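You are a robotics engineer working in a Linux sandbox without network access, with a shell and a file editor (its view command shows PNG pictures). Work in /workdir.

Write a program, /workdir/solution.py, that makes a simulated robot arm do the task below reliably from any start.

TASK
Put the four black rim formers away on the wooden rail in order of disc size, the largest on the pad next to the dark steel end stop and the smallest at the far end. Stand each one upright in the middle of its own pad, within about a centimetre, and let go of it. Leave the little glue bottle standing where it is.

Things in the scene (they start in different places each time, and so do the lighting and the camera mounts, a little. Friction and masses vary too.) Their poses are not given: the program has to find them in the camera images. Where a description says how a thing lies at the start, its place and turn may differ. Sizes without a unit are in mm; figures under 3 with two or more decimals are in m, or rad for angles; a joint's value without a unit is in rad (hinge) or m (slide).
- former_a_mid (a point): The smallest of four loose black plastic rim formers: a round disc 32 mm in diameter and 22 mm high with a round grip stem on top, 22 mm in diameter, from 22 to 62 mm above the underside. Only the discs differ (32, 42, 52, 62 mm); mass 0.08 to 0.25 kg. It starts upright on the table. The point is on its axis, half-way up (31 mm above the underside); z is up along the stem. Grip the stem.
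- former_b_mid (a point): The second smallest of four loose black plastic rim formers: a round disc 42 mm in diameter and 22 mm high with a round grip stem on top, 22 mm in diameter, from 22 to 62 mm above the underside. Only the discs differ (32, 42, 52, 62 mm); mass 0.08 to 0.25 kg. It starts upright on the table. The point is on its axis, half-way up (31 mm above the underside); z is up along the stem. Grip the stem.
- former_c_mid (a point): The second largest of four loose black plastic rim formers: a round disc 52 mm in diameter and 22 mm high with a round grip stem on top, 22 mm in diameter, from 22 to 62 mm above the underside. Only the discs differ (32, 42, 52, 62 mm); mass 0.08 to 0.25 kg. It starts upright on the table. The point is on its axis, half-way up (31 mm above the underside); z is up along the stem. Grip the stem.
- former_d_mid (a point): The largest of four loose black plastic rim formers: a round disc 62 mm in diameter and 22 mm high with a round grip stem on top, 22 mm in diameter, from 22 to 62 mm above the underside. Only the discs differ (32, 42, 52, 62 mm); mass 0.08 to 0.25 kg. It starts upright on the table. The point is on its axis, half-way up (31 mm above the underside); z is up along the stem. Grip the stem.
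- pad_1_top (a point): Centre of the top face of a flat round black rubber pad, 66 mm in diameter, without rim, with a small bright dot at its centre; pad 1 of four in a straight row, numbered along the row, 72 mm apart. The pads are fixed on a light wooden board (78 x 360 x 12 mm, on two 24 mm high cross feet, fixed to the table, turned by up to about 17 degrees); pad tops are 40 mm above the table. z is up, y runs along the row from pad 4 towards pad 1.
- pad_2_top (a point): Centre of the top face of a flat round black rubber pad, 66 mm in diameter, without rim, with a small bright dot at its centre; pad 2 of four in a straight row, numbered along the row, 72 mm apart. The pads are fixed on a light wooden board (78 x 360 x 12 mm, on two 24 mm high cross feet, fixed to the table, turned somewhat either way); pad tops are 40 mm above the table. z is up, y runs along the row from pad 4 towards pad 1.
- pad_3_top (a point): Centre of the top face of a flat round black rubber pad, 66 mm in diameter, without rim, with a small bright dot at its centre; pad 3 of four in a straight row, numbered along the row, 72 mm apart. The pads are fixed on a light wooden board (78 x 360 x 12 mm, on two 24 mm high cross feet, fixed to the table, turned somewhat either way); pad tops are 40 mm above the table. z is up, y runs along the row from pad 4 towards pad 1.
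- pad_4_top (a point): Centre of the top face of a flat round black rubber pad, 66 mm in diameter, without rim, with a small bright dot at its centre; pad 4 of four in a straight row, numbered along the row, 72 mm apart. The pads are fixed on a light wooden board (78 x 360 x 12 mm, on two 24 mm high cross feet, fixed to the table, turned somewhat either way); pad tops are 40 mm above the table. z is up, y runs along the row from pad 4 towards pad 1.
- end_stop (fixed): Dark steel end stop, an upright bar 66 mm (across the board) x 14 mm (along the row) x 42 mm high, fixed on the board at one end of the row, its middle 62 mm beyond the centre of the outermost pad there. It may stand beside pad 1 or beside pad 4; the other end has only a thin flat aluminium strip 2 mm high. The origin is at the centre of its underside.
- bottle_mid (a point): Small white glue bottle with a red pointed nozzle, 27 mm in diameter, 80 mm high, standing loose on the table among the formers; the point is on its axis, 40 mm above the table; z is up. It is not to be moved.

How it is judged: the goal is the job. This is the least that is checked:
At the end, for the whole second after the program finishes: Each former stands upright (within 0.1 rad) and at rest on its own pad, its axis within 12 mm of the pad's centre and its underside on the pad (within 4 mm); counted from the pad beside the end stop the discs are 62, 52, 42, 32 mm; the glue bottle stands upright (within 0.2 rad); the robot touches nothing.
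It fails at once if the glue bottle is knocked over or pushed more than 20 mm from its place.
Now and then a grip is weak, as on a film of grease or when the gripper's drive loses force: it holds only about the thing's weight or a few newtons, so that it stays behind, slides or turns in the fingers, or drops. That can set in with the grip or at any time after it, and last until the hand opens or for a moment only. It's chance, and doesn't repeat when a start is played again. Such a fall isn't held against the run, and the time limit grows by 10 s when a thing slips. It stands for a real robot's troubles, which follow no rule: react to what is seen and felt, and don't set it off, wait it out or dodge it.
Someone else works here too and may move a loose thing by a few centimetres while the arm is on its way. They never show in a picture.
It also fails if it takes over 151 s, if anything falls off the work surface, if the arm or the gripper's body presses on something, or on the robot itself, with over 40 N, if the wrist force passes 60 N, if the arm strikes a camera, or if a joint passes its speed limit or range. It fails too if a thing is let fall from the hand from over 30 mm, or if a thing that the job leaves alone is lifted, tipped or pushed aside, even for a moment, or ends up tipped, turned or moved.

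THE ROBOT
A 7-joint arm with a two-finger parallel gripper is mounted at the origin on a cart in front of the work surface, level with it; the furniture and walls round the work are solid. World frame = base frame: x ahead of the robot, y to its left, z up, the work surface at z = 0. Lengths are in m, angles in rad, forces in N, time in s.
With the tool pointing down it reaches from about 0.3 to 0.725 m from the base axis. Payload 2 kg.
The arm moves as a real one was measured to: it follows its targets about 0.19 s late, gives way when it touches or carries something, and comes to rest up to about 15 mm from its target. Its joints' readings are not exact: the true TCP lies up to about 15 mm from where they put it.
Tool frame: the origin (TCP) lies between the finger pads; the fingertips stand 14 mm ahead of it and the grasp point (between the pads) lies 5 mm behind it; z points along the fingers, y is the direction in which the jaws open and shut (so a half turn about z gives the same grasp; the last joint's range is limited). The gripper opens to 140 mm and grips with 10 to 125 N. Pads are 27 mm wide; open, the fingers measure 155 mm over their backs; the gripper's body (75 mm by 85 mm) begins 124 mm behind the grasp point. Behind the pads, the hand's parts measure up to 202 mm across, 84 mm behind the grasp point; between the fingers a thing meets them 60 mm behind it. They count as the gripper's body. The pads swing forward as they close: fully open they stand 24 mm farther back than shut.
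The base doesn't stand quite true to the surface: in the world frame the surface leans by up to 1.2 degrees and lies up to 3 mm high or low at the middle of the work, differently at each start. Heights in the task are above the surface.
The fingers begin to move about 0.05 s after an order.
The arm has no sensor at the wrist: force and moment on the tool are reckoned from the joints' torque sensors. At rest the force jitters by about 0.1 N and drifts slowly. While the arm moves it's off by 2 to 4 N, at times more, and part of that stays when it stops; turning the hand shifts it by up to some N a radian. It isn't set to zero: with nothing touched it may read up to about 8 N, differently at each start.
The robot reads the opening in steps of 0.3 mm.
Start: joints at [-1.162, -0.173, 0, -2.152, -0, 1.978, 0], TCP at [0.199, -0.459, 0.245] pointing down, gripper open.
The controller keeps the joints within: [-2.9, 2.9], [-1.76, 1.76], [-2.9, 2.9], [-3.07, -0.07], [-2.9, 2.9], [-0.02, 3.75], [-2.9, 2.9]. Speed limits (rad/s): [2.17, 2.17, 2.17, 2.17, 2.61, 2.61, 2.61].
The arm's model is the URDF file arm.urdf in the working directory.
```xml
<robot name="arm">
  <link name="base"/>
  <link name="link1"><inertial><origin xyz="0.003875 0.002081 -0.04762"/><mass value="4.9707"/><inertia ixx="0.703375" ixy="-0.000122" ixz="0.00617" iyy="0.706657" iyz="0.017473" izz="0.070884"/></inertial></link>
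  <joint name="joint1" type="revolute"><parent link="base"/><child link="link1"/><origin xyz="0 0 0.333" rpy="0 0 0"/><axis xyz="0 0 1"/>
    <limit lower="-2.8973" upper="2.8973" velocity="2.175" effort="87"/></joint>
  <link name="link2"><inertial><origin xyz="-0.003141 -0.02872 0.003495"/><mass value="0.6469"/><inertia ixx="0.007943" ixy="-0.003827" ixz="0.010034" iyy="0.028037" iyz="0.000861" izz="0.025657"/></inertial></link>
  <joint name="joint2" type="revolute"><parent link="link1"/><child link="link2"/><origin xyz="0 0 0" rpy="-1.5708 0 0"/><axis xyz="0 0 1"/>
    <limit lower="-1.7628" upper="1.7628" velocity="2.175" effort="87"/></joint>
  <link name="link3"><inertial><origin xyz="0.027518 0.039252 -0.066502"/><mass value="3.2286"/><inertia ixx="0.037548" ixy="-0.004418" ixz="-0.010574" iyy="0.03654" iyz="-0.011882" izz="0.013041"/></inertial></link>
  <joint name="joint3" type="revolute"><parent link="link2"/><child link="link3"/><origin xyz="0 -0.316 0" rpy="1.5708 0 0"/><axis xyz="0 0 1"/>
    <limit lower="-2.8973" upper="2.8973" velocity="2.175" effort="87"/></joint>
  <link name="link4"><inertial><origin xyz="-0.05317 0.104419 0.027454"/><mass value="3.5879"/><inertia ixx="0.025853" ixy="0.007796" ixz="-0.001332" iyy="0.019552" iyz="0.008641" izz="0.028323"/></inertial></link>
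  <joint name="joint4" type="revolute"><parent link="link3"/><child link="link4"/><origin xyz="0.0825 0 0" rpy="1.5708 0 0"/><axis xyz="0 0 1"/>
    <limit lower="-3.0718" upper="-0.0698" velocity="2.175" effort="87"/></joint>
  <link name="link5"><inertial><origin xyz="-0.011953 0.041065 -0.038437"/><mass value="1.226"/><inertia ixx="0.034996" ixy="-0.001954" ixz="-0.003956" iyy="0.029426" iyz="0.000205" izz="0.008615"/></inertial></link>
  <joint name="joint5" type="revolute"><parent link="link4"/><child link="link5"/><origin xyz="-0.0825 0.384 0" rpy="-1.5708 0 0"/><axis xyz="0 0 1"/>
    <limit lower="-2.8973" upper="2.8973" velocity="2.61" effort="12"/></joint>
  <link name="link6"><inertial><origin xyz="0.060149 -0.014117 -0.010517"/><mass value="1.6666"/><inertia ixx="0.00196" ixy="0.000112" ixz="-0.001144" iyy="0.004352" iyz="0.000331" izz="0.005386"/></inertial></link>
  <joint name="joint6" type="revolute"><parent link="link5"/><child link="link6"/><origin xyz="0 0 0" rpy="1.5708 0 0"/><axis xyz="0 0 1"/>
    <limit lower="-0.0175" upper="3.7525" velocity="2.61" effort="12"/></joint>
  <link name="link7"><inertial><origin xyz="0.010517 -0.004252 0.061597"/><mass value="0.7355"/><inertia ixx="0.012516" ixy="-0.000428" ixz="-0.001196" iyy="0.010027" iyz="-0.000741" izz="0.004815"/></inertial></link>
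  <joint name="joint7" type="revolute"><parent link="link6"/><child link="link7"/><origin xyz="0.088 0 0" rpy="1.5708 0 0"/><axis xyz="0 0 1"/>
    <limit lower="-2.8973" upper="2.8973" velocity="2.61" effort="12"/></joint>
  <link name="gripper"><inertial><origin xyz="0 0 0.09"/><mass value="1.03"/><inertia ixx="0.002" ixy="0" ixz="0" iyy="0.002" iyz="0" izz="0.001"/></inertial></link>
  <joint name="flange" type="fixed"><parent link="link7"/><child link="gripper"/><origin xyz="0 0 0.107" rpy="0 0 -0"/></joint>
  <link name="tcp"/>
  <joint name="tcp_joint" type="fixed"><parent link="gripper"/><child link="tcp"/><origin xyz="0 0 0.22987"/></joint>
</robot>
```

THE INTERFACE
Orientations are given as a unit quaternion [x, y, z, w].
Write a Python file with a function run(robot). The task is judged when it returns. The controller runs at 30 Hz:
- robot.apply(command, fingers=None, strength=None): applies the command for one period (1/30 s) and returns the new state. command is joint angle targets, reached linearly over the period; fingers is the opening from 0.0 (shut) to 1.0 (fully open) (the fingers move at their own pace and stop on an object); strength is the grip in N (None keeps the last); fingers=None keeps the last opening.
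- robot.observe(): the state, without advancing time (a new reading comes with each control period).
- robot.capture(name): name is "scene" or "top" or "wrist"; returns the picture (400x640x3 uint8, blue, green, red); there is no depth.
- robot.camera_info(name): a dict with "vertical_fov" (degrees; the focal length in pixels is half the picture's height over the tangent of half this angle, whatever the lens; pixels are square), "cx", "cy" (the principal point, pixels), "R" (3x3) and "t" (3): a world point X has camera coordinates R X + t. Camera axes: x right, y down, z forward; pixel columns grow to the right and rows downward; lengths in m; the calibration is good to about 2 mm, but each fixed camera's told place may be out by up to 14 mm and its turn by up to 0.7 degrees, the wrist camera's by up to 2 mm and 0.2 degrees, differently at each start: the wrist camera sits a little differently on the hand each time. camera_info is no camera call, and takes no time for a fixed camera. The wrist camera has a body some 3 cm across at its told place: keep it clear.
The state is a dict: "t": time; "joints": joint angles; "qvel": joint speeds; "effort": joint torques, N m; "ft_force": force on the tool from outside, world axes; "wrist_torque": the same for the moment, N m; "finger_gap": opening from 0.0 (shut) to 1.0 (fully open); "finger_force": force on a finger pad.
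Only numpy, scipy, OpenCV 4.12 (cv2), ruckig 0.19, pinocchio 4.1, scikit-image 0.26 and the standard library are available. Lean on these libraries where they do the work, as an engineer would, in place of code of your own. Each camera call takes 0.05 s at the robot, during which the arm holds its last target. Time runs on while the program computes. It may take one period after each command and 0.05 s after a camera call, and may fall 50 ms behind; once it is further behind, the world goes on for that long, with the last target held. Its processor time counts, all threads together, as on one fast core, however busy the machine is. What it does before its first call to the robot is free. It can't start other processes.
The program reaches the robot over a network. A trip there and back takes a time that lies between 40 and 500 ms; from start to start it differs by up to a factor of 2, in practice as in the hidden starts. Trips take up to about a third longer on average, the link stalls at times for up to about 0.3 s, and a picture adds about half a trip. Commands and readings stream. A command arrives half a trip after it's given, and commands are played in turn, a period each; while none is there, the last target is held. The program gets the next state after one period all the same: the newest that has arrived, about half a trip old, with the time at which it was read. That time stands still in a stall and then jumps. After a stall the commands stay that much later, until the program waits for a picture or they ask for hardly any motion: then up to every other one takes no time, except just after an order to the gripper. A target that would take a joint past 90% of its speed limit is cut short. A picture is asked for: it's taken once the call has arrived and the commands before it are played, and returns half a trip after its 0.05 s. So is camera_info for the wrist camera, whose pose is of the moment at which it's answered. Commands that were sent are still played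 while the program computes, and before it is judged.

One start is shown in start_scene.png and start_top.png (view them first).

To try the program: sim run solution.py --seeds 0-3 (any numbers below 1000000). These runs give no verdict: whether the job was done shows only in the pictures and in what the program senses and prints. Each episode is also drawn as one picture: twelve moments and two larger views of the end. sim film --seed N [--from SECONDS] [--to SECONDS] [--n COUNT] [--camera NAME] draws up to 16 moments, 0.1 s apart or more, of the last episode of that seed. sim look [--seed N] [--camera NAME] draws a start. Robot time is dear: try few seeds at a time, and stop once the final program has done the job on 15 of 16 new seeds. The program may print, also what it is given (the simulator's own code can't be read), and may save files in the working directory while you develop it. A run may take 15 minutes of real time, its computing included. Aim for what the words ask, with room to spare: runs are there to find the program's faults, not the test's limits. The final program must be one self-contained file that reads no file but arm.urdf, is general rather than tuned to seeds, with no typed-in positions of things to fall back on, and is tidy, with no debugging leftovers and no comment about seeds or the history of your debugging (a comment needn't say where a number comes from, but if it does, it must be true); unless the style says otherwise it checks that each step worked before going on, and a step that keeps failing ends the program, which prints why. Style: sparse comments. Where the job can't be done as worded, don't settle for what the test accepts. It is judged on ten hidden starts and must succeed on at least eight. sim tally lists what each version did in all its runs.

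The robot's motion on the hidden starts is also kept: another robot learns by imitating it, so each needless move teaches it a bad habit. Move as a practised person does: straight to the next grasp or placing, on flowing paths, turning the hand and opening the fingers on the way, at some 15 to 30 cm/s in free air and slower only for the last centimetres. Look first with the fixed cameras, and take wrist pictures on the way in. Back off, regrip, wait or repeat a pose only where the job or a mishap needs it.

View /workdir/start_scene.png

View /workdir/start_top.png

```bash
cd /workdir; ls -la; sim --help; sim run --help; sim look --help; sim film --help; nproc; python -V
```

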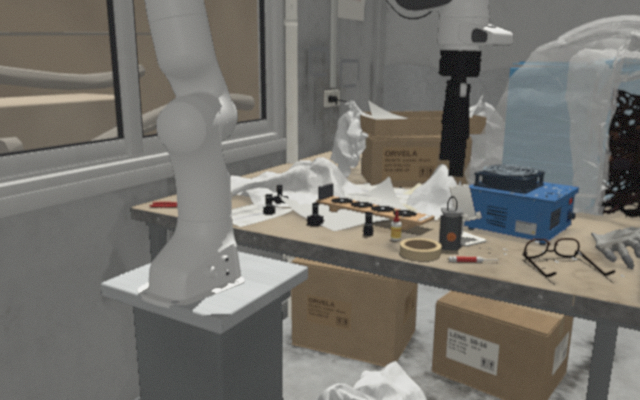

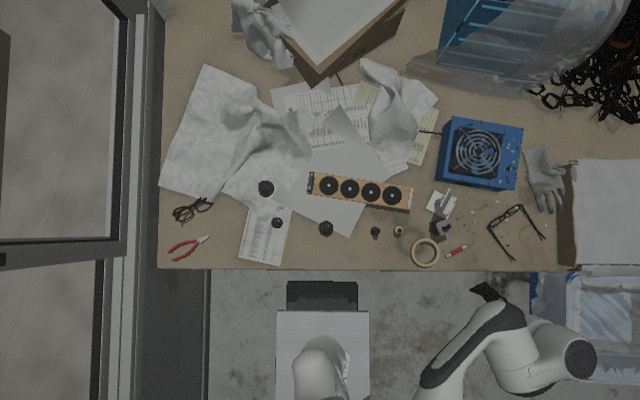

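```text
total 804
drwxr-xr-x  3 agent agent   4096 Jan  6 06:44 .
drwxr-xr-x 23 root  root    4096 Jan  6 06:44 ..
-rw-r--r--  1 agent agent   3564 Jan  1  1970 arm.urdf
drwxr-xr-x  2 agent agent   4096 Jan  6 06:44 pics
-rw-r--r--  1 agent agent 386152 Jan  1  1970 start_scene.png
-rw-r--r--  1 agent agent 417228 Jan  1  1970 start_top.png
usage: sim [-h] {run,look,film,tally} ...

positional arguments:
  {run,look,film,tally}

options:
  -h, --help            show this help message and exit
usage: sim run [-h] [--seeds SEEDS] [--film] program

positional arguments:
  program

options:
  -h, --help     show this help message and exit
  --seeds SEEDS
  --film
usage: sim look [-h] [--seed SEED] [--camera CAMERA]

options:
  -h, --help       show this help message and exit
  --seed SEED
  --camera CAMERA
usage: sim film [-h] [--seed SEED] [--from START] [--to STOP] [--n N]
                [--camera CAMERA]

options:
  -h, --help       show this help message and exit
  --seed SEED
  --from START
  --to STOP
  --n N
  --camera CAMERA
4
Python 3.13.15
```

```bash
cd /workdir; cat > probe.py <<'E'
import numpy as np, cv2, pickle, time
def run(robot):
    s=robot.observe(); print(s)
    d={}
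    for n in ("top","scene","wrist"):
        im=robot.capture(n); ci=robot.camera_info(n); d[n]=(im,ci); print(n,ci,robot.observe()['t'])
    d['s']=s
    pickle.dump(d,open('data/p_%d.pkl'%(int(abs(d['top'][1]['t'][0])*1e7)),'wb'))
E
mkdir -p data; sim run probe.py --seeds 0-1; ls data pics; for i in 2 3; do sim look --seed $i --camera top; done; sim look --seed 0 --camera wrist
```

```text
seed 0: ran (2.19 s)
  peaks (forces smoothed over 0.04 s; joint_speed as a share of its limit): {'wrist_N': 0.05, 'joint_speed': 0.0}
  printed:
    {'t': 0.0, 'joints': array([-1.16200213e+00, -1.73646556e-01,  4.63994099e-05, -2.15117375e+00,
            4.88353015e-08,  1.97847881e+00,  4.07484070e-06]), 'qvel': array([-1.64263265e-03, -3.80938586e-04, -1.44596575e-03,  8.86403299e-05,
            5.33359625e-04,  1.69621144e-03,  1.70569333e-04]), 'effort': array([ -1.63328924, -26.53896682,  -1.80650937,  25.59075441,
             0.18636155,   3.06292095,   0.09312177]), 'ft_force': array([ 2.23996448,  1.93447352, -3.08901181]), 'wrist_torque': array([ 0.29365973, -0.23526638,  0.06493641]), 'finger_force': 0.0, 'finger_gap': 0.9994285714285712}
    top {'vertical_fov': 52.78176856110817, 'cx': 315.7457703634384, 'cy': 203.99612192977327, 'R': array([[-0.00300633, -0.99994369, -0.01017755],
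           [-0.99802586,  0.00363872, -0.06269889],
           [ 0.06273239,  0.00996896, -0.99798059]]), 't': array([0.05043949, 0.54484627, 1.35794032])} 0.175
    scene {'vertical_fov': 40.382089193044735, 'cx': 317.3207053685193, 'cy': 196.1081493296033, 'R': array([[ 0.490942  , -0.8698943 , -0.04753791],
           [-0.21985246, -0.07090824, -0.97295268],
           [ 0.84299516,  0.48811466, -0.22606024]]), 't': array([-0.24348228,  0.18761054,  1.14703933])} 0.425
    wrist {'vertical_fov': 68.9080424647463, 'cx': 325.21533044136305, 'cy': 198.99170746860645, 'R': array([[ 9.17742271e-01,  3.97176429e-01,  8.99901629e-05],
           [ 3.88079910e-01, -8.96771416e-01,  2.12591181e-01],
           [ 8.45169069e-02, -1.95068990e-01, -9.77141229e-01]]), 't': array([-0.02431131, -0.51640656,  0.35319358])} 0.8333
seed 1: ran (2.51 s)
  peaks (forces smoothed over 0.04 s; joint_speed as a share of its limit): {'wrist_N': 0.05, 'joint_speed': 0.0}
  printed:
    {'t': 0.0, 'joints': array([-1.16199971e+00, -1.73646463e-01,  4.20709373e-07, -2.15117659e+00,
            6.42821190e-07,  1.97848528e+00, -1.13559811e-06]), 'qvel': array([-0.00126333,  0.00045254,  0.00205881,  0.00103413,  0.000766  ,
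            0.00147794,  0.00137929]), 'effort': array([  1.30892942, -25.88174735,   1.25460687,  23.62421564,
             0.80942372,   2.24660496,  -0.04705295]), 'ft_force': array([-0.3669005 , -3.53449397, -0.84214956]), 'wrist_torque': array([-0.02556859,  0.01348136, -0.06814945]), 'finger_force': 0.0, 'finger_gap': 0.9994285714285712}
    top {'vertical_fov': 52.78176856110817, 'cx': 315.7457703634384, 'cy': 203.99612192977327, 'R': array([[-0.01899535, -0.9998176 ,  0.00198399],
           [-0.99956251,  0.01894544, -0.02271235],
           [ 0.02267062, -0.00241455, -0.99974007]]), 't': array([0.05043011, 0.50116831, 1.36628168])} 0.2333
    scene {'vertical_fov': 40.382089193044735, 'cx': 317.3207053685193, 'cy': 196.1081493296033, 'R': array([[ 0.50145168, -0.86507158, -0.01404901],
           [-0.21735141, -0.11024039, -0.96984814],
           [ 0.8374393 ,  0.48938555, -0.24330476]]), 't': array([-0.23635174,  0.18951233,  1.12136422])} 0.5583
    wrist {'vertical_fov': 68.9080424647463, 'cx': 325.21533044136305, 'cy': 198.99170746860645, 'R': array([[ 9.17758846e-01,  3.97138126e-01,  9.74259891e-05],
           [ 3.88040902e-01, -8.96787942e-01,  2.12592677e-01],
           [ 8.45160278e-02, -1.95071005e-01, -9.77140903e-01]]), 't': array([-0.02431287, -0.51640676,  0.35319356])} 1.1083
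2 run
data:
p_504301.pkl
p_504394.pkl

pics:
picture: /workdir/pics/look_1.png
picture: /workdir/pics/look_2.png
picture: /workdir/pics/look_3.png
```

```bash
cd /workdir; for i in 4 5 6 7 8 9; do sim look --seed $i --camera top; done; cat > m.py <<'E'
import cv2,numpy as np,pickle,glob
ims=[pickle.load(open(f,'rb'))['top'][0] for f in sorted(glob.glob('data/p_*'))]
ims+=[cv2.imread('pics/look_%d.png'%i) for i in (1,2,4,5,6,7,8,9)]
print([i.shape for i in ims])
c=[cv2.resize(cv2.resize(i,(640,400))[120:290,200:480],None,fx=2.5,fy=2.5,interpolation=cv2.INTER_CUBIC) for i in ims[:9]]
cv2.imwrite('m.png',np.vstack([np.hstack(c[i:i+3]) for i in (0,3,6)]))
E
python m.py
```

View /workdir/m.png

View /workdir/pics/look_3.png

```text
picture: /workdir/pics/look_4.png
picture: /workdir/pics/look_5.png
picture: /workdir/pics/look_6.png
picture: /workdir/pics/look_7.png
picture: /workdir/pics/look_8.png
picture: /workdir/pics/look_9.png
[(400, 640, 3), (400, 640, 3), (400, 640, 3), (400, 640, 3), (400, 640, 3), (400, 640, 3), (400, 640, 3), (400, 640, 3), (400, 640, 3), (400, 640, 3)]
```

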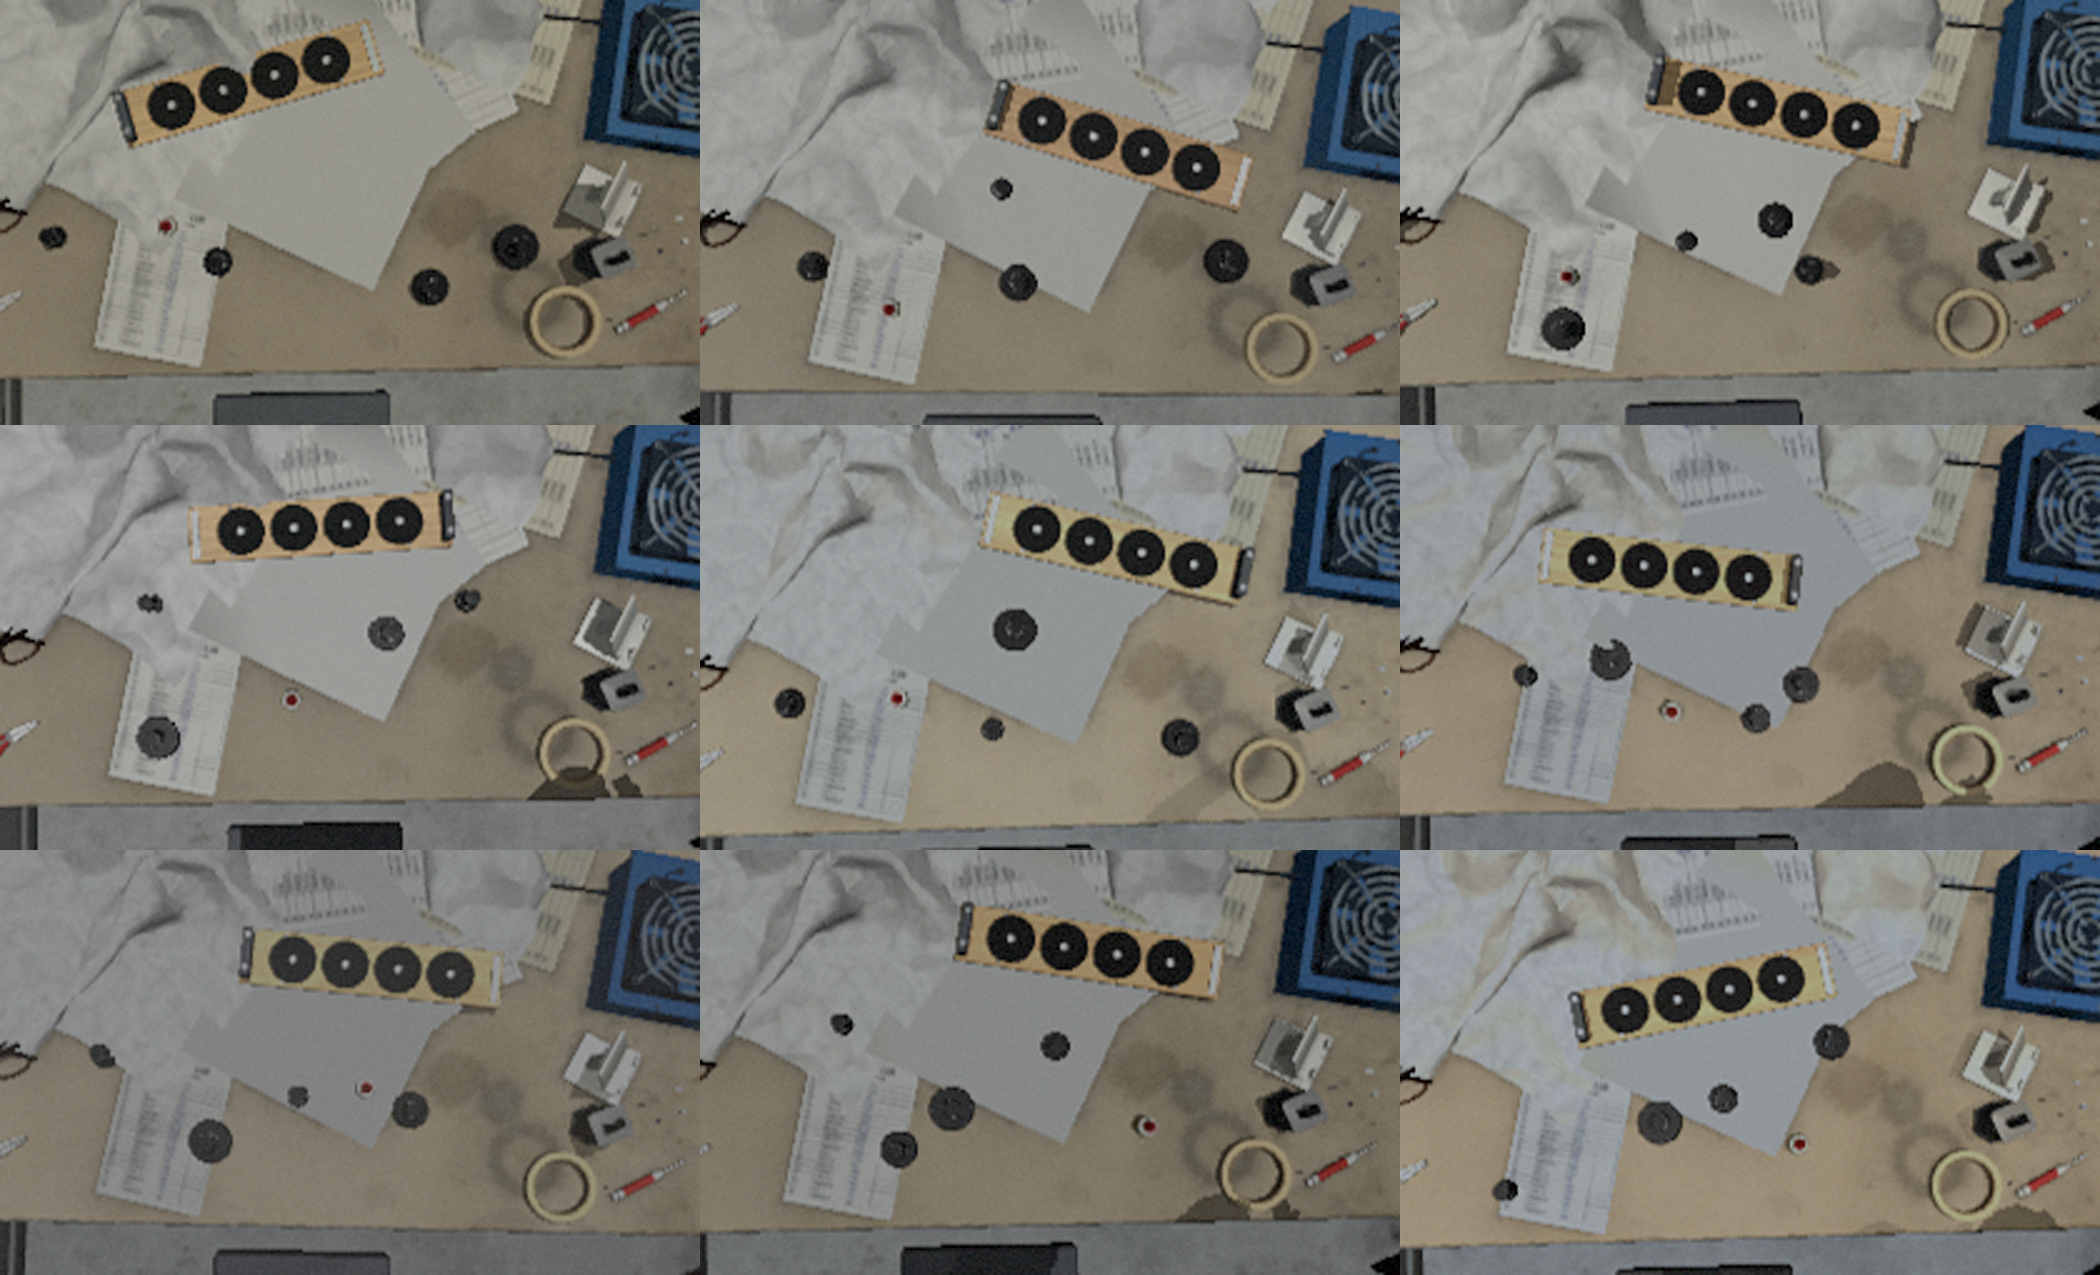

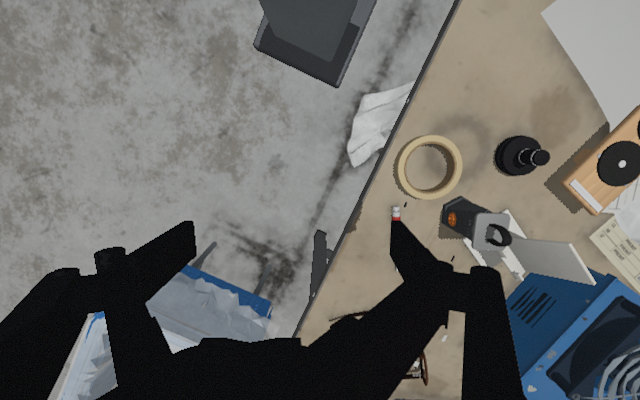

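```bash
cd /workdir; cat > g.py <<'E'
import pinocchio as pin,numpy as np,pickle,glob,cv2
np.set_printoptions(precision=4,suppress=True)
m=pin.buildModelFromUrdf('arm.urdf');d=m.createData()
for k,f in enumerate(sorted(glob.glob('data/p_*'))):
    D=pickle.load(open(f,'rb'))
    pin.framesForwardKinematics(m,d,D['s']['joints']);T=d.oMf[m.getFrameId('tcp')]
    print(T)
    for n in('top','scene','wrist'):
        c=D[n][1];print(n,-c['R'].T@c['t'])
    print(T.rotation.T@(-c['R'].T@c['t']-T.translation)); print(T.rotation.T@c['R'].T)
    cv2.imwrite('s%d.png'%k,np.vstack([cv2.resize(D[n][0],None,fx=2,fy=2,interpolation=cv2.INTER_CUBIC) for n in('scene','wrist')]))
E
python g.py
```

View /workdir/s0.png

```text
  R =
    0.397508    -0.917599  0.000386793
   -0.917598    -0.397508 -0.000873362
  0.00095515 -7.75253e-06           -1
  p =  0.198874 -0.459068  0.245571

top [0.4709 0.0442 1.3772]
scene [-0.7794 -0.7323  0.4533]
wrist [ 0.1928 -0.3846  0.4549]
[-0.0706 -0.0241 -0.2094]
[[ 0.0004  0.9773  0.2117]
 [-1.      0.0004 -0.    ]
 [-0.0001 -0.2117  0.9773]]
  R =
   0.397542   -0.917584 0.000377637
  -0.917583   -0.397543 -0.00087348
0.000951617 7.32011e-07          -1
  p =  0.198893 -0.459059  0.245571

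top [0.4587 0.0349 1.3899]
scene [-0.8062 -0.7584  0.4303]
wrist [ 0.1929 -0.3845  0.4549]
[-0.0706 -0.0241 -0.2094]
[[ 0.0004  0.9773  0.2117]
 [-1.      0.0004 -0.    ]
 [-0.0001 -0.2117  0.9773]]
```

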